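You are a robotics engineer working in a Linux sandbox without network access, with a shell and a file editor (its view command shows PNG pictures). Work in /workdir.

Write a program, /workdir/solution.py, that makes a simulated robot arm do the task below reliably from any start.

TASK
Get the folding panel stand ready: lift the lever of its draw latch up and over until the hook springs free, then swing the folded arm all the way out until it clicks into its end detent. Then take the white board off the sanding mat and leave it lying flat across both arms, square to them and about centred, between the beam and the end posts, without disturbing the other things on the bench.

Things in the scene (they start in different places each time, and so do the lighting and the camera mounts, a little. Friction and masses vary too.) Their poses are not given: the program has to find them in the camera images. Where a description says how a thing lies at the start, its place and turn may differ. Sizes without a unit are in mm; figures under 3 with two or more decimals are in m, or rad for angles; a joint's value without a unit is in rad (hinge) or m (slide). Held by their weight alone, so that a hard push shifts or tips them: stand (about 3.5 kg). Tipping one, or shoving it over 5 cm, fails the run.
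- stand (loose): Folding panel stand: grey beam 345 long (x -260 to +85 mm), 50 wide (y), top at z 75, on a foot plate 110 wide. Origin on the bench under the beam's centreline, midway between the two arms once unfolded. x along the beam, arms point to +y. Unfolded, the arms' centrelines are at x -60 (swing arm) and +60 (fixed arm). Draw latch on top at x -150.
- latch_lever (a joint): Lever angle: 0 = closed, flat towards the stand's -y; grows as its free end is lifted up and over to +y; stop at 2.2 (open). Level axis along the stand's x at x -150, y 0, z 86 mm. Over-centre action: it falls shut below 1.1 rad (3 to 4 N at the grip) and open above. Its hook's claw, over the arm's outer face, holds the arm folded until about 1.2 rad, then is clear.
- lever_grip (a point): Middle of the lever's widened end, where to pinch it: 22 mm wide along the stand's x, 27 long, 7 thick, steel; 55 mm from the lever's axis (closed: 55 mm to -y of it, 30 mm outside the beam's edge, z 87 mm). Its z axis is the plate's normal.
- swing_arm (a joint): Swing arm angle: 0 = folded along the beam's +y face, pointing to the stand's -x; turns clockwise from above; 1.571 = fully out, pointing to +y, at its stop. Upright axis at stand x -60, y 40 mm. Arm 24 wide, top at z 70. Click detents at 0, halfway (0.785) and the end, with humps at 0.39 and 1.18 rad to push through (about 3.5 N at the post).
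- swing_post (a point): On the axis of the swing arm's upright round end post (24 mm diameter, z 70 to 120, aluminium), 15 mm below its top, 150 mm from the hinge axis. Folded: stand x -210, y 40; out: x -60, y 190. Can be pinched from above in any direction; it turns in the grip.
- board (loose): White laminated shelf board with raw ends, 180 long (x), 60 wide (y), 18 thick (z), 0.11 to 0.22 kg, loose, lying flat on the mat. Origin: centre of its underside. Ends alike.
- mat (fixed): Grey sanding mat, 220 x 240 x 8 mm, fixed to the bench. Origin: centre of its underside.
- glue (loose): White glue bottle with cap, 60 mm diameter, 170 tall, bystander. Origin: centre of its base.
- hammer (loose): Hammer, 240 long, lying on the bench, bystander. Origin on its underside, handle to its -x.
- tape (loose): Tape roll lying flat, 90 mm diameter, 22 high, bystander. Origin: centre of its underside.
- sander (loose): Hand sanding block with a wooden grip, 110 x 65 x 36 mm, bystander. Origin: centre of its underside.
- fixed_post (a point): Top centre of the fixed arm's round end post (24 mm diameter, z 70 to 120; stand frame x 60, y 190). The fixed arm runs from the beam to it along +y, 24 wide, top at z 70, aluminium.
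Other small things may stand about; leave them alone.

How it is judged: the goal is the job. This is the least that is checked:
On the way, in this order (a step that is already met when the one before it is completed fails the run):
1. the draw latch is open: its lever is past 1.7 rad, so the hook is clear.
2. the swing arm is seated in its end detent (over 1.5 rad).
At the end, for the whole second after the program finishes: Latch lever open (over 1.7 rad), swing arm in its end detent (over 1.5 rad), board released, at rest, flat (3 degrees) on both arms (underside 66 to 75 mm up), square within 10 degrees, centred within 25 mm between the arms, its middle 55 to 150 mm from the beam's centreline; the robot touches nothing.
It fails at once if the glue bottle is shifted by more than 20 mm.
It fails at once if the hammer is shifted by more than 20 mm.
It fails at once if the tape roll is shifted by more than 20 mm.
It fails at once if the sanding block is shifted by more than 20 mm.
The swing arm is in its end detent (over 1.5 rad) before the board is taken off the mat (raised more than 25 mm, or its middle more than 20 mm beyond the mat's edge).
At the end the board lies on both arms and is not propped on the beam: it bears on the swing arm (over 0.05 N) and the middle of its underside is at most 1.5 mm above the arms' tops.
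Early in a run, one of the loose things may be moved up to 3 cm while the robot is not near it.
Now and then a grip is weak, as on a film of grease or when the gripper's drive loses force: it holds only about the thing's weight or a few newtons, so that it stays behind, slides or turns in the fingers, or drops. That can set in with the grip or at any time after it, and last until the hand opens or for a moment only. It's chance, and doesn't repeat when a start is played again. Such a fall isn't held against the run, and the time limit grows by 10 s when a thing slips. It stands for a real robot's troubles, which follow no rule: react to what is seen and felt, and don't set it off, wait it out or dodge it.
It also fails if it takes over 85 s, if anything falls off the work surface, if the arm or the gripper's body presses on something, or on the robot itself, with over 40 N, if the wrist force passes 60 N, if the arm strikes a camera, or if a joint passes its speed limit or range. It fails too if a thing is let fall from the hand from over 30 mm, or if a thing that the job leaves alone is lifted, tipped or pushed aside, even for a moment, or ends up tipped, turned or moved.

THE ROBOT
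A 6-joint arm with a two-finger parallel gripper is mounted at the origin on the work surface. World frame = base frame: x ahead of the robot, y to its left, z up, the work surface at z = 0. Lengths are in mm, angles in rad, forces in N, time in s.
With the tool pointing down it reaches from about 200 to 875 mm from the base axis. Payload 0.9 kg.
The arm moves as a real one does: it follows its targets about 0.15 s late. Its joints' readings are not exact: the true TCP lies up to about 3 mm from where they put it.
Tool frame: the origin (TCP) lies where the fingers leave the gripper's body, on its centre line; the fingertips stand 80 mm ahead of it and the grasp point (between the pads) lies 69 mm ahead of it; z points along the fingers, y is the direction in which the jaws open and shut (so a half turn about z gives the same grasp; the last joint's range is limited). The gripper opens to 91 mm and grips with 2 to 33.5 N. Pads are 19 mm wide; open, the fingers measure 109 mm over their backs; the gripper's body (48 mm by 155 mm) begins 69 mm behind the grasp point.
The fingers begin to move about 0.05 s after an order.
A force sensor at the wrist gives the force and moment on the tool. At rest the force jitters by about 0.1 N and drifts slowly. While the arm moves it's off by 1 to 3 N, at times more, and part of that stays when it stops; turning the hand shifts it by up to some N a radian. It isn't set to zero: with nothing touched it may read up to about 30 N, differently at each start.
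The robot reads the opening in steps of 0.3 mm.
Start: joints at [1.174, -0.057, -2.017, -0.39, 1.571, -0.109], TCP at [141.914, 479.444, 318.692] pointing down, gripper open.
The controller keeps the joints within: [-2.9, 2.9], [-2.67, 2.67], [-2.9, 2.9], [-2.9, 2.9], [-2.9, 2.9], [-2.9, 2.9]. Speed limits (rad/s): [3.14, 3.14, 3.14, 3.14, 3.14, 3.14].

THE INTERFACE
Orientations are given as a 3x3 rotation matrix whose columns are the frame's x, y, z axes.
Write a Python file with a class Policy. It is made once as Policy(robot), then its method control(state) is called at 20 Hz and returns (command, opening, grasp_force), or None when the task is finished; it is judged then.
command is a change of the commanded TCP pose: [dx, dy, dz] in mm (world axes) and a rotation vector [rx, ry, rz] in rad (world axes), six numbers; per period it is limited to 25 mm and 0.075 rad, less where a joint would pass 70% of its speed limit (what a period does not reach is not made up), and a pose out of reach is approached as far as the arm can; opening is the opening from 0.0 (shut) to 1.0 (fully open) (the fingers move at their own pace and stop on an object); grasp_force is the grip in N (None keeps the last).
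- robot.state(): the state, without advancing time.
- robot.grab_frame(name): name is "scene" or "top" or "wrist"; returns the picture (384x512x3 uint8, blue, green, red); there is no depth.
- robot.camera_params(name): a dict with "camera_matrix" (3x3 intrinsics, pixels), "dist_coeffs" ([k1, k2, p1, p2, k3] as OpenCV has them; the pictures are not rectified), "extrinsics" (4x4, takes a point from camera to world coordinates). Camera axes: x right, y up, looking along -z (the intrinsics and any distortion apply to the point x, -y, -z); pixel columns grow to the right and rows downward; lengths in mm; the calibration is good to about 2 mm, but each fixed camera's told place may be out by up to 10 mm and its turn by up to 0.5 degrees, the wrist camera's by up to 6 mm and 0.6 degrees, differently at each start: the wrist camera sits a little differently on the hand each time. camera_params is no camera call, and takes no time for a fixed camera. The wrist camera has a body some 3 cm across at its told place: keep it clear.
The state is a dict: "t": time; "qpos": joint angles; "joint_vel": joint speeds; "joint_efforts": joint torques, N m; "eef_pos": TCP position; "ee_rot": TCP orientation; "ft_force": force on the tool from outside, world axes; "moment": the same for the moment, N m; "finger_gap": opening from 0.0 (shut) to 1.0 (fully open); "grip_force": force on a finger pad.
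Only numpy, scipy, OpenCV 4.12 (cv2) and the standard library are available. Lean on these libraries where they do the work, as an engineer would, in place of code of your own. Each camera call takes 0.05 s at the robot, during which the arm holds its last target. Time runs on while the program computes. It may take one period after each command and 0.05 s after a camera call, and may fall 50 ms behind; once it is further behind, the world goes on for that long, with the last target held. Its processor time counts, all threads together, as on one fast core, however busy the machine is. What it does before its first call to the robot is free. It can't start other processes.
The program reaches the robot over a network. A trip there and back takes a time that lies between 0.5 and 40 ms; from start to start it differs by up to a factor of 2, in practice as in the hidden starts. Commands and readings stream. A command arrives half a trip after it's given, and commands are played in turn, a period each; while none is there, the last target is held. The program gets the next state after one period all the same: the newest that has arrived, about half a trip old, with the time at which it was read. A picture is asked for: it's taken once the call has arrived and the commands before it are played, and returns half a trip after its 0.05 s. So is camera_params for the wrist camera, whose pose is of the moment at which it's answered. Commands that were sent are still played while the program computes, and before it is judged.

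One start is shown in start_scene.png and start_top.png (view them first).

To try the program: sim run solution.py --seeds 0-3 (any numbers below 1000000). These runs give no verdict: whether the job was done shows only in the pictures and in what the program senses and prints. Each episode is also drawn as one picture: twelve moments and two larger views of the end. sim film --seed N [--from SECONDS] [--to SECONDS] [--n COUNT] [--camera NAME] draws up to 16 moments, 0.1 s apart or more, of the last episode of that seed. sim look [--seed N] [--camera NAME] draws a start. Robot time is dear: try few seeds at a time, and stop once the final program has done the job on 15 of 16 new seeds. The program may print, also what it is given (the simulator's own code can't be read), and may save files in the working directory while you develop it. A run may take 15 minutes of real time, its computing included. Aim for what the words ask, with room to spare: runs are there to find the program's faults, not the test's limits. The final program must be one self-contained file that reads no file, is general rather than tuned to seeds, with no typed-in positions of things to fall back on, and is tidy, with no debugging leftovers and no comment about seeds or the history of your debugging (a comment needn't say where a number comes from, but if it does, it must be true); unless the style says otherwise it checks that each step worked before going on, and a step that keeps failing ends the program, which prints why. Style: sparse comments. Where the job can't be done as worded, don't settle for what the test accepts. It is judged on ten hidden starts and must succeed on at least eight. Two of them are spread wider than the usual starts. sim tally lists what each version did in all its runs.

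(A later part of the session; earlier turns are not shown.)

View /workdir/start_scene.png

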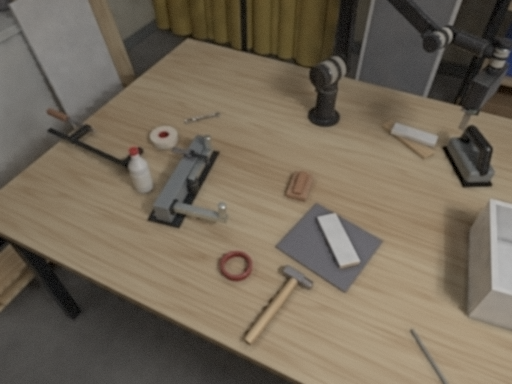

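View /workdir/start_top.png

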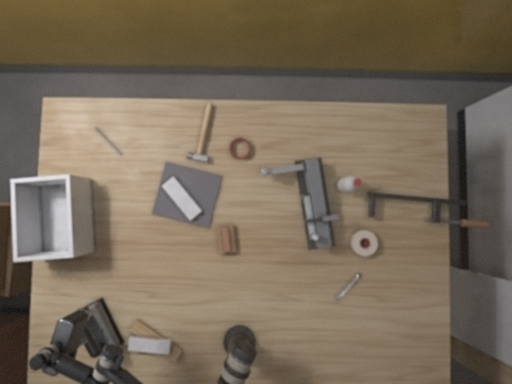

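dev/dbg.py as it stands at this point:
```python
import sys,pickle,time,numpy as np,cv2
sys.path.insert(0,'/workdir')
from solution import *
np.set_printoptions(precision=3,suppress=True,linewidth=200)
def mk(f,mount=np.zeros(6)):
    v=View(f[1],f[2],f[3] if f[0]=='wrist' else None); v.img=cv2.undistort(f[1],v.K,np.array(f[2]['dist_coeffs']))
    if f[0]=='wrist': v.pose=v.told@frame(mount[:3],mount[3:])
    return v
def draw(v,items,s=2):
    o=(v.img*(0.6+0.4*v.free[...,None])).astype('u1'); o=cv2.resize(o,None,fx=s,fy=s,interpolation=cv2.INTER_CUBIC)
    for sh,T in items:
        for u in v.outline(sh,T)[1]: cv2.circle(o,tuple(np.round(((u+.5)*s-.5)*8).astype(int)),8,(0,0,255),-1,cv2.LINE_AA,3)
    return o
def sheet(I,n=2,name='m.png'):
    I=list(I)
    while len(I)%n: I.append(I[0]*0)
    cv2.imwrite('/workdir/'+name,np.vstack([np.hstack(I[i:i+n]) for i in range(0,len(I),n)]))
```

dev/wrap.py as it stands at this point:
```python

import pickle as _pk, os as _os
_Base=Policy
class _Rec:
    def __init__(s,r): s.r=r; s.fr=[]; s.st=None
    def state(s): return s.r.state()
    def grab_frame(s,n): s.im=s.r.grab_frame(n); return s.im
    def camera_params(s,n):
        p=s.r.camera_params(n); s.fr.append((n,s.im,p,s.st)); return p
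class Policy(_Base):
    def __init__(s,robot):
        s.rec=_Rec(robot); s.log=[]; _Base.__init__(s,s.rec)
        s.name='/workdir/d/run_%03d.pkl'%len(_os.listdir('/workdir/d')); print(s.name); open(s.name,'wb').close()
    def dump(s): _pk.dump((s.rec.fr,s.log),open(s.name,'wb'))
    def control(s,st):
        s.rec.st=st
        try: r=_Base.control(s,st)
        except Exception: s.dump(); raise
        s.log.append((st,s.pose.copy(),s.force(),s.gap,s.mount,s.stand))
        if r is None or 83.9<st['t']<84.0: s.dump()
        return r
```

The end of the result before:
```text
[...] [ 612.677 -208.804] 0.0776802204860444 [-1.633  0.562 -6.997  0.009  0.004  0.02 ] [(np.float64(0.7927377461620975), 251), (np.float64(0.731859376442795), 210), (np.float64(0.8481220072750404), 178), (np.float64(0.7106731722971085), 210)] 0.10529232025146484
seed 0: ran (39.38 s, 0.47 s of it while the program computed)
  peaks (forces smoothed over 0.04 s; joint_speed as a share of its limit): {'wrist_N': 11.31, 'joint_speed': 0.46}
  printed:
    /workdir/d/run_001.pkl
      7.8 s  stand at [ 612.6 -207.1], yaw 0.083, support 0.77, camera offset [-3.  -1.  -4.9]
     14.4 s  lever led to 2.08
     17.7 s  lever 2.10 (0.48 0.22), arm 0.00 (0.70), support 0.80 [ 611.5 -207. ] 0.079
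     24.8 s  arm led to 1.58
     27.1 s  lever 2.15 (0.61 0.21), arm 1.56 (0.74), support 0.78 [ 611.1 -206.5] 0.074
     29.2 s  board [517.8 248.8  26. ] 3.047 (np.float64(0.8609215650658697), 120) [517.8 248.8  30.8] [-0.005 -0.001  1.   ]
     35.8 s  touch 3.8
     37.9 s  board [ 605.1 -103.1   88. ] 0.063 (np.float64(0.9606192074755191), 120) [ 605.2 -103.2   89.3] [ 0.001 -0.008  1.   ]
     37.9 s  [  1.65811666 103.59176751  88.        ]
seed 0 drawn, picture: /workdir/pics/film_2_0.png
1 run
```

View /workdir/pics/film_2_0.png

```bash
cd /workdir/dev; cat > show.py <<'E'
from dbg import *
fr,log=pickle.load(open('/workdir/d/run_%03d.pkl'%int(sys.argv[1]),'rb'))
I=[]
for f in fr:
    if f[0]!='wrist': continue
    l=[l for l in log if l[0]['t']>=f[3]['t'] and l[5] is not None][0]
    v=mk(f,l[4]); o=draw(v,[(STAND_BODY,l[5])],1.25); cv2.putText(o,'%.1f'%f[3]['t'],(5,20),0,.6,(0,255,255)); I.append(o)
sheet(I,3)
E
cat > trace.py <<'E'
from dbg import *
np.set_printoptions(precision=1)
fr,log=pickle.load(open('/workdir/d/run_%03d.pkl'%int(sys.argv[1]),'rb'))
for st,p,f,g,m,S in log[::int(sys.argv[4]) if len(sys.argv)>4 else 2]:
    if float(sys.argv[2])<st['t']<float(sys.argv[3]):
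        Si=np.linalg.inv(S); print('%.2f'%st['t'],apply(Si,st['eef_pos']+69*st['ee_rot'][:,2]),'cmd',apply(Si,p[:3])-[0,0,69],'F',Si[:3,:3]@f,'gap %.1f grip %.1f'%(st['finger_gap']*91,st['grip_force']))
E
python3 show.py 1; python3 trace.py 1 9.5 15.5;echo; python3 trace.py 1 19 26;echo; python3 trace.py 1 30 37
```

View /workdir/m.png

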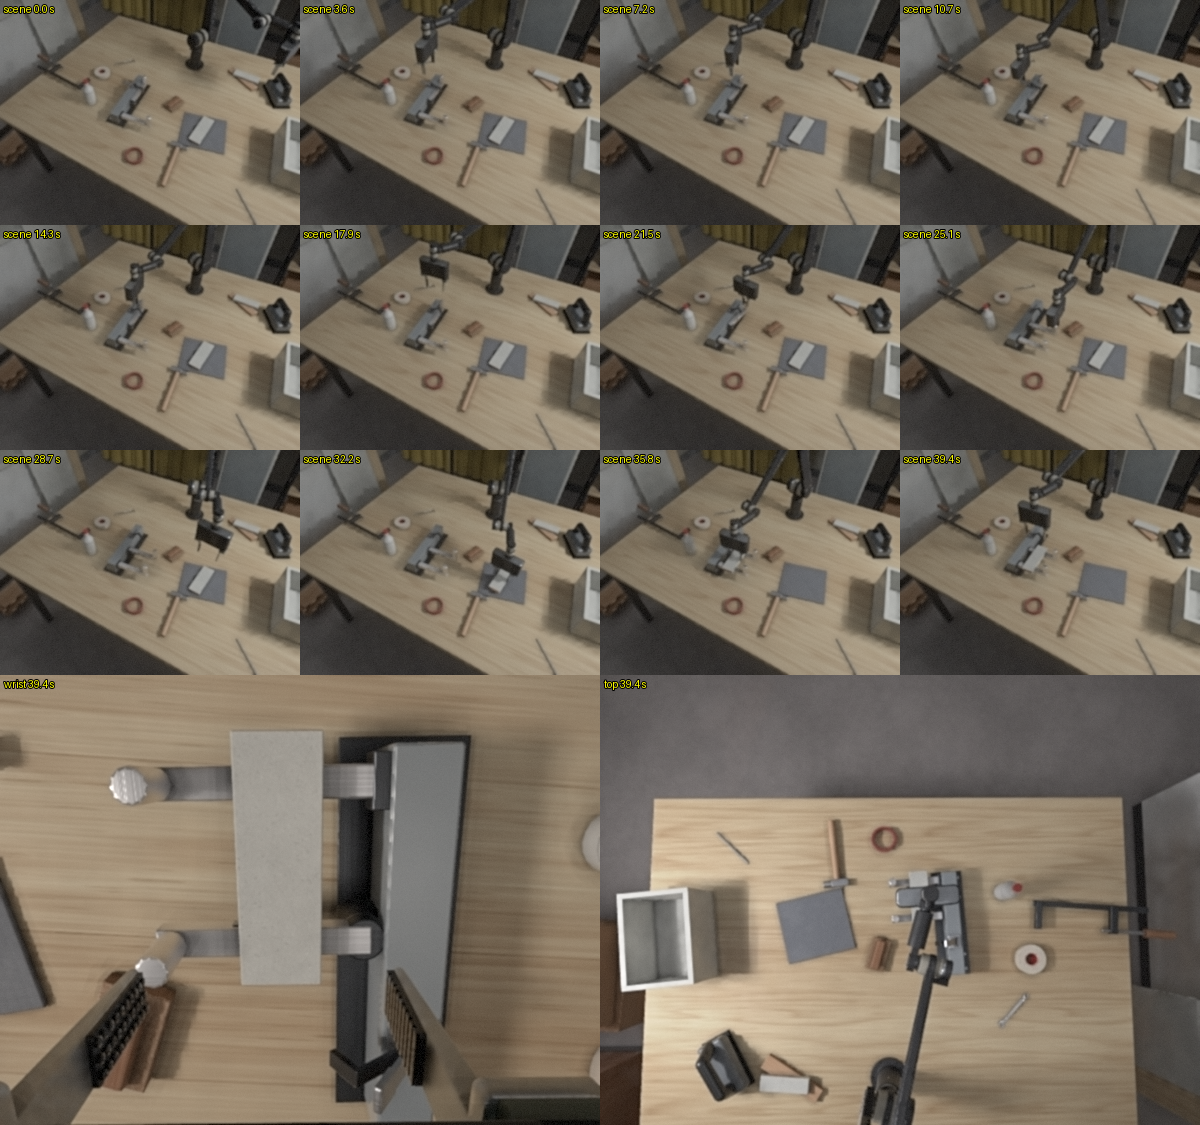

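```text
9.57 [-149.4  -55.5  128.3] cmd [-150.   -55.   116.5] F [ 0.1 -0.2 -0. ] gap 46.1 grip 0.0
9.68 [-149.4  -55.5  124.9] cmd [-150.   -55.   108.9] F [ 0.3 -0.8  0.8] gap 46.1 grip 0.0
9.78 [-149.6  -55.4  118.6] cmd [-150.   -55.   101.3] F [-0.1  0.  -0.2] gap 46.1 grip 0.0
9.88 [-149.7  -55.3  111.2] cmd [-150.   -55.    93.7] F [-0.5  0.2  0. ] gap 46.1 grip 0.0
9.97 [-149.7  -55.2  103.7] cmd [-150.   -55.    88.1] F [-1.3  0.4 -0.4] gap 46.1 grip 0.0
10.07 [-149.7  -55.2   96.3] cmd [-150.  -55.   87.] F [ 0.   0.8 -0.6] gap 46.1 grip 0.0
10.18 [-149.8  -55.    91.1] cmd [-150.  -55.   87.] F [-0.1  0.5 -0.5] gap 46.1 grip 0.0
10.28 [-149.7  -55.1   89.2] cmd [-150.  -55.   87.] F [-0.4 -0.5 -0.3] gap 46.1 grip 0.0
10.38 [-149.5  -55.1   88.8] cmd [-150.  -55.   87.] F [-0.1 -0.3 -0.2] gap 44.9 grip 0.0
10.47 [-149.5  -55.2   88.7] cmd [-150.  -55.   87.] F [-0.  -0.2 -0.1] gap 33.3 grip 0.0
10.57 [-149.6  -55.1   88.6] cmd [-150.  -55.   87.] F [-1.   0.3  0.9] gap 21.9 grip 12.0
10.68 [-149.6  -55.1   88.6] cmd [-150.  -55.   87.] F [-0.5  0.2  1. ] gap 21.9 grip 12.0
10.78 [-149.6  -55.2   88.6] cmd [-150.   -55.    87.1] F [-0.7  0.3  1. ] gap 21.9 grip 12.0
10.88 [-149.6  -55.2   88.6] cmd [-150.   -55.    87.5] F [-0.7  0.3  1.1] gap 21.9 grip 12.0
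10.97 [-149.6  -55.2   88.6] cmd [-150.   -55.    88.4] F [-0.6  0.1  0.9] gap 21.9 grip 12.0
11.07 [-149.6  -55.2   88.6] cmd [-150.   -54.9   89.9] F [-0.3 -0.1  0.9] gap 21.9 grip 12.0
11.18 [-149.8  -55.1   88.7] cmd [-150.   -54.7   92. ] F [ 2.8 -3.2 -3.1] gap 21.9 grip 12.0
11.28 [-150.1  -54.8   89.4] cmd [-150.   -54.3   94.9] F [ 3.3 -3.6 -5.6] gap 21.9 grip 12.0
11.38 [-150.8  -54.2   90.5] cmd [-149.9  -53.7   98.3] F [ 3.4 -3.4 -6.3] gap 21.9 grip 12.0
11.47 [-150.9  -53.7   93.4] cmd [-149.9  -52.6  102.2] F [ 3.3 -2.6 -7.7] gap 21.9 grip 12.0
11.57 [-150.8  -53.    97.2] cmd [-149.9  -51.2  106.4] F [ 2.7 -1.9 -6.6] gap 21.9 grip 12.0
11.68 [-150.9  -52.   101.3] cmd [-149.9  -49.3  110.6] F [ 2.  -2.2 -6.5] gap 21.9 grip 12.0
11.78 [-150.8  -50.7  105.7] cmd [-149.9  -47.   114.7] F [ 1.4 -1.8 -6.7] gap 21.9 grip 12.0
11.88 [-150.8  -49.   110.1] cmd [-149.9  -44.4  118.6] F [ 0.3 -1.7 -7.5] gap 21.9 grip 12.0
11.97 [-150.7  -47.   114.4] cmd [-149.9  -41.5  122.2] F [ 0.4 -1.6 -7.4] gap 21.9 grip 12.0
12.07 [-150.6  -44.7  118.5] cmd [-149.9  -38.2  125.6] F [-1.1 -0.5 -7.4] gap 21.9 grip 12.0
12.18 [-150.5  -42.2  122.5] cmd [-150.   -34.6  128.6] F [-3.2 -0.3 -7.9] gap 21.9 grip 12.0
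12.28 [-150.5  -39.4  126.2] cmd [-150.1  -30.8  131.2] F [-4.6  0.4 -6.9] gap 21.9 grip 12.0
12.38 [-150.4  -36.3  129.6] cmd [-150.3  -26.7  133.5] F [-5.4 -0.7 -6.1] gap 21.6 grip 12.0
12.47 [-150.4  -32.9  132.9] cmd [-150.5  -22.4  135.4] F [-5.9 -0.9 -4.6] gap 21.6 grip 12.0
12.57 [-150.3  -29.3  135.7] cmd [-150.7  -18.   137. ] F [-5.4 -0.8 -4.2] gap 21.6 grip 12.0
12.68 [-150.3  -25.4  138.3] cmd [-150.9  -13.5  138.3] F [-6.  -1.9 -3.4] gap 21.6 grip 12.0
12.78 [-150.3  -21.4  140.6] cmd [-151.2   -9.   139.2] F [-5.9 -1.3 -2.6] gap 21.6 grip 12.0
12.88 [-150.2  -17.3  142.5] cmd [-151.4   -4.3  139.8] F [-6.6 -1.5 -0.9] gap 21.6 grip 12.0
12.97 [-150.2  -13.1  144.1] cmd [-151.6    0.3  140. ] F [-6.3 -2.1  0.7] gap 21.6 grip 12.0
13.07 [-150.2   -8.7  145.3] cmd [-151.9    5.   139.8] F [-6.7 -1.   1.7] gap 21.6 grip 12.0
13.18 [-150.2   -4.2  146.1] cmd [-152.2    9.6  139.3] F [-7.9 -0.7  3.5] gap 21.6 grip 12.0
13.28 [-150.1    0.5  146.6] cmd [-152.6   14.   138.6] F [-8.5  0.1  3.7] gap 21.6 grip 12.0
13.38 [-150.1    5.1  146.7] cmd [-153.    17.9  137.6] F [-8.6  1.1  5.4] gap 21.6 grip 12.0
13.47 [-150.1    9.7  146.4] cmd [-153.4   21.3  136.7] F [-9.3  1.9  7. ] gap 21.6 grip 12.0
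13.57 [-150.1   14.2  145.7] cmd [-153.9   24.1  136. ] F [-8.6  2.3  6.6] gap 21.6 grip 12.0
13.68 [-150.2   18.5  144.7] cmd [-154.4   26.2  135.3] F [-7.4  3.   6.6] gap 21.6 grip 12.0
13.78 [-150.3   22.2  143.7] cmd [-154.8   27.7  135. ] F [-6.2  3.   5.6] gap 21.6 grip 12.0
13.88 [-150.3   25.8  142.4] cmd [-155.1   28.6  134.7] F [-6.1  3.2  3.1] gap 21.6 grip 12.0
13.97 [-150.4   28.4  141.4] cmd [-155.3   29.   134.7] F [-4.3  2.7  2.3] gap 21.6 grip 12.0
14.07 [-150.4   30.4  140.5] cmd [-155.4   29.2  134.7] F [-3.9  3.8  3.6] gap 21.6 grip 12.0
14.18 [-150.5   30.8  140.3] cmd [-155.5   29.2  134.8] F [-2.4  4.1  4. ] gap 21.6 grip 12.0
14.28 [-150.5   30.8  140.3] cmd [-155.5   29.2  134.8] F [-1.   4.6  5.5] gap 21.6 grip 12.0
14.38 [-150.6   30.8  140.3] cmd [-155.5   29.2  134.8] F [-0.8  4.5  5.4] gap 21.6 grip 12.0
14.47 [-150.6   30.8  140.2] cmd [-155.5   29.2  134.8] F [-0.7  4.5  5.3] gap 21.6 grip 12.0
14.57 [-152.7   29.1  139.3] cmd [-155.5   29.2  134.8] F [-0.2 -0.4 -0.3] gap 27.9 grip 0.0
14.68 [-154.    28.2  138.4] cmd [-155.5   29.2  134.8] F [ 0.   0.  -0.5] gap 41.2 grip 0.0
14.78 [-155.    27.7  137.5] cmd [-155.5   29.2  134.8] F [ 0.1 -0.1  0. ] gap 45.5 grip 0.0
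14.88 [-155.3   27.8  137. ] cmd [-155.5   29.2  134.8] F [-0.  -0.3 -0.5] gap 45.8 grip 0.0
14.97 [-155.1   28.4  136.7] cmd [-155.5   29.2  141.2] F [-0.2  0.1 -0.4] gap 46.1 grip 0.0
15.07 [-155.6   28.9  136.3] cmd [-155.5   29.2  157.3] F [ 0.1  0.4 -0.4] gap 46.1 grip 0.0
15.18 [-157.1   29.5  141.4] cmd [-155.5   29.2  173.4] F [-0.4  0.5 -0.9] gap 46.1 grip 0.0
15.28 [-156.4   29.2  154.9] cmd [-155.5   29.2  179.8] F [ 0.1 -0.  -1.1] gap 46.1 grip 0.0
15.38 [-155.7   28.9  169.3] cmd [-155.5   29.2  189.2] F [ 0.4 -1.1  0.7] gap 46.1 grip 0.0
15.47 [-155.7   29.1  178. ] cmd [-155.5   29.2  204.1] F [-0.2 -0.2 -0.6] gap 46.1 grip 0.0

19.04 [-209.7   38.8  147.5] cmd [-210.   40.  145.] F [ 0.4 -0.2  0.6] gap 48.1 grip 0.0
19.14 [-209.4   39.4  147.2] cmd [-210.    40.   143.9] F [0.  0.3 0.4] gap 48.1 grip 0.0
19.24 [-209.4   39.6  146.8] cmd [-210.    40.   138.3] F [-0.2  0.7  0.5] gap 48.1 grip 0.0
19.34 [-209.3   39.6  145. ] cmd [-210.    40.   130.7] F [-0.2  0.2 -0.3] gap 48.1 grip 0.0
19.44 [-209.3   39.8  140. ] cmd [-210.    40.   123.1] F [-0.2  0.9  0.1] gap 48.1 grip 0.0
19.54 [-209.4   40.1  132.9] cmd [-210.    40.   115.5] F [0.  0.3 0.7] gap 48.1 grip 0.0
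19.64 [-209.4   40.1  125.4] cmd [-210.    40.   108.3] F [-0.   1.2  0.3] gap 48.1 grip 0.0
19.74 [-209.5   40.1  117.9] cmd [-210.    40.   105.1] F [-0.6  0.5  0.4] gap 48.1 grip 0.0
19.84 [-209.6   40.2  111.3] cmd [-210.   40.  105.] F [-0.7 -0.  -0.7] gap 48.1 grip 0.0
19.94 [-209.7   40.1  107.8] cmd [-210.   40.  105.] F [-0.2  0.3  0.1] gap 48.1 grip 0.0
20.04 [-209.6   39.9  106.9] cmd [-210.   40.  105.] F [-0.2  0.5  0.4] gap 48.1 grip 0.0
20.14 [-209.5   39.8  106.7] cmd [-210.   40.  105.] F [-0.   0.5  0.5] gap 42.1 grip 0.0
20.24 [-209.5   39.8  106.7] cmd [-210.   40.  105.] F [-0.   0.7  0.5] gap 28.2 grip 0.0
20.34 [-209.7   39.5  106.7] cmd [-210.   40.  105.] F [-0.   0.3  1.1] gap 23.6 grip 10.0
20.44 [-209.7   39.5  106.7] cmd [-210.   40.  105.] F [-0.2  0.5  1.2] gap 23.6 grip 10.0
20.54 [-209.7   39.5  106.7] cmd [-210.    40.3  105. ] F [-0.2  0.5  1.3] gap 23.6 grip 10.0
20.64 [-209.7   39.5  106.7] cmd [-210.    41.1  105. ] F [0.1 0.1 0.9] gap 23.6 grip 10.0
20.74 [-209.7   39.5  106.6] cmd [-210.    42.6  105. ] F [-0.   0.   1.2] gap 23.6 grip 10.0
20.84 [-209.7   39.9  106.6] cmd [-209.9   45.   105. ] F [-0.7 -0.   3.5] gap 23.6 grip 10.0
20.94 [-209.7   41.5  106.6] cmd [-209.8   48.3  105. ] F [-1.9 -0.7  3.5] gap 23.6 grip 10.0
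21.04 [-209.6   43.9  106.6] cmd [-209.5   52.6  105. ] F [-1.6 -0.7  3.4] gap 23.6 grip 10.0
21.14 [-209.5   47.2  106.6] cmd [-208.9   58.   105. ] F [-0.7 -0.5  3.2] gap 23.6 grip 10.0
21.24 [-209.2   51.3  106.6] cmd [-208.    64.2  105. ] F [ 0.1 -1.9  3.1] gap 23.6 grip 10.0
21.34 [-208.7   56.3  106.6] cmd [-206.7   71.1  105. ] F [-0.8 -2.3  3.1] gap 23.6 grip 10.0
21.44 [-208.    62.1  106.6] cmd [-205.    78.5  105. ] F [-1.8 -2.3  3.1] gap 23.6 grip 10.0
21.54 [-206.8   68.8  106.6] cmd [-202.7   86.2  105. ] F [-2.7 -1.8  3.7] gap 23.6 grip 10.0
21.64 [-205.1   76.1  106.6] cmd [-200.    93.9  105. ] F [-2.  -0.7  3.7] gap 23.6 grip 10.0
21.74 [-203.    83.7  106.6] cmd [-196.9  101.4  105.1] F [-2.4 -0.4  4.5] gap 23.6 grip 10.0
21.84 [-200.3   91.7  106.6] cmd [-193.4  108.8  105.3] F [-1.4  0.3  5.6] gap 23.6 grip 10.0
21.94 [-197.    99.9  106.6] cmd [-189.5  115.9  105.4] F [0.7 1.2 4.2] gap 23.6 grip 10.0
22.04 [-193.2  108.   106.8] cmd [-185.2  122.8  105.4] F [ 6.  -2.2 -2.4] gap 23.6 grip 10.0
22.14 [-188.9  116.6  106.8] cmd [-180.4  129.4  105.3] F [ 6.  -0.8 -2.4] gap 23.6 grip 10.0
22.24 [-184.7  123.9  106.8] cmd [-175.3  135.7  105.3] F [ 3.8 -1.1 -0.8] gap 23.6 grip 10.0
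22.34 [-180.2  130.   106.8] cmd [-169.9  141.8  105.3] F [ 3.8 -0.2 -1.1] gap 23.6 grip 10.0
22.44 [-175.5  135.9  106.7] cmd [-164.3  147.7  105.3] F [ 2.7 -0.  -0.5] gap 23.6 grip 10.0
22.54 [-170.6  141.4  106.7] cmd [-158.3  153.2  105.3] F [1.3 0.2 0.7] gap 23.6 grip 10.0
22.64 [-165.2  146.9  106.7] cmd [-152.   158.3  105.3] F [-0.4 -1.5  1.7] gap 23.6 grip 10.0
22.74 [-159.5  152.1  106.7] cmd [-145.4  163.1  105.3] F [-0.5 -1.2  3.4] gap 23.6 grip 10.0
22.84 [-153.5  157.1  106.7] cmd [-138.6  167.6  105.3] F [ 0.2 -0.9  2.2] gap 23.6 grip 10.0
22.94 [-147.1  161.7  106.7] cmd [-131.6  171.7  105.3] F [-2.3 -0.5  3.7] gap 23.6 grip 10.0
23.04 [-140.4  166.2  106.7] cmd [-124.3  175.4  105.3] F [-2.3 -2.1  3.5] gap 23.6 grip 10.0
23.14 [-133.4  170.3  106.7] cmd [-116.9  178.7  105.3] F [-1.2 -1.1  3.2] gap 23.6 grip 10.0
23.24 [-126.1  174.   106.7] cmd [-109.3  181.5  105.3] F [-0.9 -1.4  2.5] gap 23.6 grip 10.0
23.34 [-118.5  177.4  106.8] cmd [-101.6  184.   105.3] F [ 1.5 -1.2  1.6] gap 23.6 grip 10.0
23.44 [-110.8  180.4  106.8] cmd [-94.  186.  105.3] F [ 1.9 -0.9  0.4] gap 23.6 grip 10.0
23.54 [-103.1  182.9  106.8] cmd [-86.7 187.5 105.3] F [ 4.  -1.1 -0.8] gap 23.6 grip 10.0
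23.64 [-95.4 184.9 106.8] cmd [-80.1 188.5 105.3] F [ 3.  -1.2 -1.4] gap 23.6 grip 10.0
23.74 [-88.2 186.4 106.8] cmd [-74.3 189.2 105.3] F [ 3.4 -1.5 -0.4] gap 23.6 grip 10.0
23.84 [-81.6 187.4 106.8] cmd [-69.5 189.6 105.3] F [ 3.9 -1.9  0.2] gap 23.6 grip 10.0
23.94 [-75.8 188.1 106.8] cmd [-65.7 189.8 105.3] F [ 3.7 -2.4  0.3] gap 23.6 grip 10.0
24.04 [-70.9 188.5 106.8] cmd [-62.8 189.9 105.3] F [ 1.3 -1.5  0.4] gap 23.6 grip 10.0
24.14 [-67.  188.7 106.8] cmd [-60.9 189.9 105.3] F [ 1.5 -2.   1.5] gap 23.6 grip 10.0
24.24 [-63.9 188.8 106.7] cmd [-59.8 189.9 105.3] F [ 1.9 -2.6  1.8] gap 23.6 grip 10.0
24.34 [-61.7 188.8 106.7] cmd [-59.3 189.9 105.3] F [ 0.2 -3.3  2.5] gap 23.6 grip 10.0
24.44 [-60.8 188.9 106.6] cmd [-59.2 189.8 105.4] F [-4.7 -3.2  5.4] gap 23.6 grip 10.0
24.54 [-60.1 189.  106.6] cmd [-59.2 189.8 105.5] F [-4.8 -2.6  5.4] gap 23.6 grip 10.0
24.64 [-59.8 189.  106.6] cmd [-59.2 189.8 105.5] F [-4.7 -2.3  5. ] gap 23.6 grip 10.0
24.74 [-59.8 189.  106.6] cmd [-59.2 189.8 105.5] F [-4.9 -2.5  5. ] gap 23.6 grip 10.0
24.84 [-59.7 189.  106.7] cmd [-59.2 189.8 105.5] F [-4.6 -2.3  5. ] gap 23.6 grip 10.0
24.94 [-59.2 192.5 106.1] cmd [-59.2 189.8 105.5] F [ 0.1  0.8 -0.3] gap 29.6 grip 0.0
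25.04 [-58.8 194.4 105.9] cmd [-59.2 189.8 105.5] F [-0.1 -0.1 -0.1] gap 43.0 grip 0.0
25.14 [-58.7 194.  106.1] cmd [-59.2 189.8 105.5] F [-0.1 -0.1  0.2] gap 47.5 grip 0.0
25.24 [-58.6 193.5 106.2] cmd [-59.2 189.8 105.5] F [-0.1 -0.1  0.2] gap 47.8 grip 0.0
25.34 [-58.5 193.5 106.3] cmd [-59.2 189.8 111.9] F [-0.3  0.2  0.1] gap 48.1 grip 0.0
25.44 [-58.4 193.5 106.6] cmd [-59.2 189.8 128. ] F [-0.   0.3 -0.6] gap 48.1 grip 0.0
25.54 [-59.  193.5 112.8] cmd [-59.2 189.8 144.1] F [ 0.3 -0.2 -1.2] gap 48.1 grip 0.0
25.64 [-58.3 192.7 126.6] cmd [-59.2 189.8 150.5] F [-0.7  0.3 -0.3] gap 48.1 grip 0.0
25.74 [-57.8 191.7 141. ] cmd [-59.2 189.8 158.4] F [-0.9  0.7  1.8] gap 48.1 grip 0.0
25.84 [-58.1 191.3 149.3] cmd [-59.2 189.8 178.2] F [-0.  -0.2  0.2] gap 48.1 grip 0.0
25.94 [-58.9 191.8 159.4] cmd [-59.2 189.8 198.1] F [ 0.2  0.  -0.3] gap 48.1 grip 0.0

30.02 [-56.8 460.8 108.4] cmd [-59.5 461.   63. ] F [ 0.2  0.4 -1.2] gap 89.9 grip 0.0
30.12 [-58.3 460.2  81. ] cmd [-59.5 461.   63. ] F [-0.7 -0.1  0.4] gap 89.9 grip 0.0
30.22 [-58.4 459.4  69.3] cmd [-59.5 461.   63. ] F [-0.1  0.1 -0.8] gap 89.9 grip 0.0
30.32 [-57.9 459.7  66.5] cmd [-59.5 461.   63. ] F [ 0.2  0.3 -0. ] gap 89.9 grip 0.0
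30.42 [-58.  460.3  65.8] cmd [-59.5 461.   63. ] F [ 0.4  0.3 -0.1] gap 89.9 grip 0.0
30.52 [-58.2 460.5  65.4] cmd [-59.5 461.   62.9] F [0. 0. 0.] gap 89.9 grip 0.0
30.62 [-58.5 460.6  65.1] cmd [-59.5 461.   59.7] F [-0.2 -0.  -0.1] gap 89.9 grip 0.0
30.72 [-58.6 460.8  64.3] cmd [-59.5 461.   52.5] F [-0.6  0.4  0. ] gap 89.9 grip 0.0
30.82 [-58.6 461.   61. ] cmd [-59.5 461.   44.9] F [-0.1 -0.1  0.6] gap 89.9 grip 0.0
30.92 [-58.9 461.2  54.6] cmd [-59.5 461.   37.3] F [-0.2 -0.3 -0. ] gap 89.9 grip 0.0
31.02 [-59.2 461.3  47.3] cmd [-59.5 461.   29.7] F [-0.5  0.4 -0. ] gap 89.9 grip 0.0
31.12 [-59.2 461.3  39.7] cmd [-59.5 461.   24.1] F [-0.4 -0.3 -0.2] gap 89.9 grip 0.0
31.22 [-59.3 461.3  32.3] cmd [-59.5 461.   23. ] F [ 0.4  0.2 -0.1] gap 89.9 grip 0.0
31.32 [-59.5 461.2  27.1] cmd [-59.5 461.   23. ] F [ 0.2  0.  -0.7] gap 89.9 grip 0.0
31.42 [-59.3 461.2  25.1] cmd [-59.5 461.   23. ] F [-0.3 -0.1 -0.1] gap 89.9 grip 0.0
31.52 [-59.2 461.3  24.7] cmd [-59.5 461.   23. ] F [-0.4  0.2  0.1] gap 89.0 grip 0.0
31.62 [-59.1 461.3  24.7] cmd [-59.5 461.   23. ] F [-0.3  0.1  0. ] gap 77.4 grip 0.0
31.72 [-59.1 461.3  24.6] cmd [-59.5 461.   23. ] F [-0.3  0.3 -0. ] gap 62.9 grip 0.0
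31.82 [-59.  460.9  24.6] cmd [-59.5 461.   23. ] F [-0.4  0.1  0.3] gap 59.7 grip 28.0
31.92 [-59.  460.9  24.6] cmd [-59.5 461.   23.8] F [-0.4  0.2  0.3] gap 59.7 grip 28.0
32.02 [-59.  460.9  24.6] cmd [-59.5 461.   44.7] F [-0.4  0.1  0.3] gap 59.7 grip 28.0
32.12 [-60.6 460.5  26.3] cmd [-59.5 461.   84.3] F [-0.6  0.2 -3.1] gap 59.7 grip 28.0
32.22 [-62. 459.  44.] cmd [-59.5 461.  124.6] F [-0.5 -0.2 -3.4] gap 59.7 grip 28.0
32.32 [-60.5 458.9  77.5] cmd [-59.5 461.  164.8] F [ 0.6 -2.3 -4.4] gap 59.7 grip 28.0
32.42 [-59.4 459.9 116.2] cmd [-59.5 461.  198.7] F [-1.2 -0.4  0.1] gap 59.7 grip 28.0
32.52 [-58.8 460.4 155.6] cmd [-59.5 461.  206. ] F [-0.4  0.3 -0.8] gap 59.7 grip 28.0
32.62 [-58.2 461.3 187.2] cmd [-59.1 458.8 206. ] F [-0.2  0.   1.5] gap 59.7 grip 28.0
32.72 [-59.2 461.6 200.3] cmd [-56.8 444.6 206. ] F [0.4 0.3 0.3] gap 59.7 grip 28.0
32.82 [-59.5 457.5 203.5] cmd [-51.7 414.1 206. ] F [-0.8  0.5 -0.9] gap 59.7 grip 28.0
32.92 [-55.9 443.5 206.3] cmd [-45.  374.1 206. ] F [ 0.1  1.6 -1.3] gap 59.7 grip 28.0
33.02 [-50.8 416.  206.8] cmd [-38.2 333.1 206. ] F [-0.8  0.3 -1.7] gap 59.7 grip 8.2
33.12 [-44.6 379.6 206.6] cmd [-31.4 292.2 206. ] F [ 1.3  1.8 -1.6] gap 59.4 grip 28.0
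33.22 [-37.8 339.8 206.6] cmd [-24.6 251.3 206. ] F [ 3.1  1.7 -1.5] gap 59.4 grip 28.0
33.32 [-31.9 299.1 206.5] cmd [-17.8 210.4 206. ] F [ 0.6  0.8 -1.7] gap 59.4 grip 28.0
33.42 [-25.1 258.4 206.8] cmd [-11.  169.5 206. ] F [-1.1 -0.3 -0.8] gap 59.4 grip 28.0
33.52 [-18.3 217.6 206.9] cmd [ -5.  132.8 206. ] F [-2.1  0.1 -0.2] gap 59.4 grip 28.0
33.62 [-11.7 177.  206.9] cmd [ -1.2 110.3 206. ] F [ 1.7  2.  -2. ] gap 59.4 grip 28.0
33.72 [ -6.9 138.8 207. ] cmd [ -0.  103.2 206. ] F [-0.8 -1.1 -1.7] gap 59.4 grip 28.0
33.82 [ -3.7 115.2 206.8] cmd [  0. 103. 205.] F [ 2.3 -1.7 -0.2] gap 59.4 grip 28.0
33.92 [ -2.  104.9 206.8] cmd [  0.  103.  182.6] F [ 0.2 -0.6 -0.3] gap 59.4 grip 28.0
34.02 [  0.2 102.4 203.7] cmd [  0.  103.  151.5] F [-0.7 -0.2  2. ] gap 59.4 grip 28.0
34.12 [  2.  101.9 186.4] cmd [  0.  103.  120.4] F [-0.1 -0.1  0.2] gap 59.4 grip 28.0
34.22 [  2.1 102.6 158.1] cmd [  0. 103.  98.] F [-1.2 -0.1 -1.8] gap 59.4 grip 28.0
34.32 [  1.8 103.2 128.2] cmd [  0. 103.  97.] F [-0.2 -0.3 -4. ] gap 59.4 grip 28.0
34.42 [  0.3 103.5 107.6] cmd [  0. 103.  97.] F [-1.5 -0.3 -2.5] gap 59.4 grip 28.0
34.52 [  0.7 103.2 101.3] cmd [  0. 103.  97.] F [ 0.1  0.7 -1. ] gap 59.4 grip 28.0
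34.62 [  1.2 103.1 100.1] cmd [  0. 103.  97.] F [-0.5  0.2 -1. ] gap 59.4 grip 28.0
34.72 [  1.1 103.   99.6] cmd [  0. 103.  97.] F [-0.2  0.3 -0.7] gap 59.4 grip 28.0
34.82 [  0.9 102.9  99.3] cmd [  0.  103.   96.9] F [-0.1 -0.   0. ] gap 59.4 grip 28.0
34.92 [  0.7 102.9  99. ] cmd [  0.  103.   96.5] F [-0.1 -0.  -0.2] gap 59.4 grip 28.0
35.02 [  0.7 102.9  98.7] cmd [  0.  103.   95.5] F [-0.  -0.2 -0.6] gap 59.4 grip 28.0
35.12 [  0.6 102.9  98.1] cmd [  0. 103.  94.] F [ 0.2 -0.5 -0.3] gap 59.4 grip 28.0
35.22 [  0.6 102.9  97.1] cmd [  0.  103.   92.3] F [-0.2 -0.3 -0.1] gap 59.4 grip 28.0
35.32 [  0.5 102.9  95.7] cmd [  0.  103.   90.6] F [-0.4 -0.4  0. ] gap 59.4 grip 28.0
35.42 [  0.4 102.9  93.9] cmd [  0.  103.   88.9] F [-0.3 -0.6 -0.5] gap 59.4 grip 28.0
35.52 [  0.4 102.9  92.3] cmd [  0.  103.   87.1] F [-0.1 -0.6 -0.2] gap 59.4 grip 28.0
35.62 [  0.4 102.9  90.6] cmd [  0.  103.   85.4] F [-0.3 -0.4 -0.2] gap 59.4 grip 28.0
35.72 [  0.5 102.9  88.9] cmd [  0.  103.   83.7] F [-0.6  0.   0.3] gap 59.4 grip 28.0
35.82 [  1.5 102.6  88.8] cmd [  0.  103.   82.9] F [-1.3  0.   5. ] gap 59.4 grip 28.0
35.92 [  2.  102.3  88.4] cmd [  0.  103.   82.9] F [-0.2 -0.5  3.3] gap 60.6 grip 0.0
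36.02 [  0.3 102.5  84.9] cmd [  0.  103.   82.9] F [-0.2 -0.6  1. ] gap 72.2 grip 0.0
36.12 [  0.4 103.1  84.2] cmd [  0.  103.   82.9] F [-0.1 -0.3  1.1] gap 82.2 grip 0.0
36.22 [  0.4 103.1  84.1] cmd [  0.  103.   82.9] F [-0.1 -0.3  1.1] gap 83.9 grip 0.0
36.32 [  0.4 103.1  84.2] cmd [  0.  103.   83.7] F [ 0.1 -0.3  1. ] gap 83.9 grip 0.0
36.42 [  0.5 103.1  84.2] cmd [  0.  103.   97.3] F [-0.  -0.1  1. ] gap 83.9 grip 0.0
36.52 [ -0.8 103.3  85.3] cmd [  0.  103.  113.4] F [ 1.  -0.6 -0.5] gap 83.9 grip 0.0
36.62 [ -1.2 103.5  95.4] cmd [  0. 103. 127.] F [-0.3  0.6  0.2] gap 83.9 grip 0.0
36.72 [ -0.2 103.2 110.9] cmd [  0.  103.  128.9] F [-0.4 -0.7  0.2] gap 83.9 grip 0.0
36.82 [  0.5 103.  122.9] cmd [  0.  103.  148.4] F [ 0.1 -0.9  1.2] gap 83.9 grip 0.0
36.92 [ -0.4 103.3 130.6] cmd [  0.  103.  173.1] F [ 0.6  0.3 -0.9] gap 83.9 grip 0.0
```

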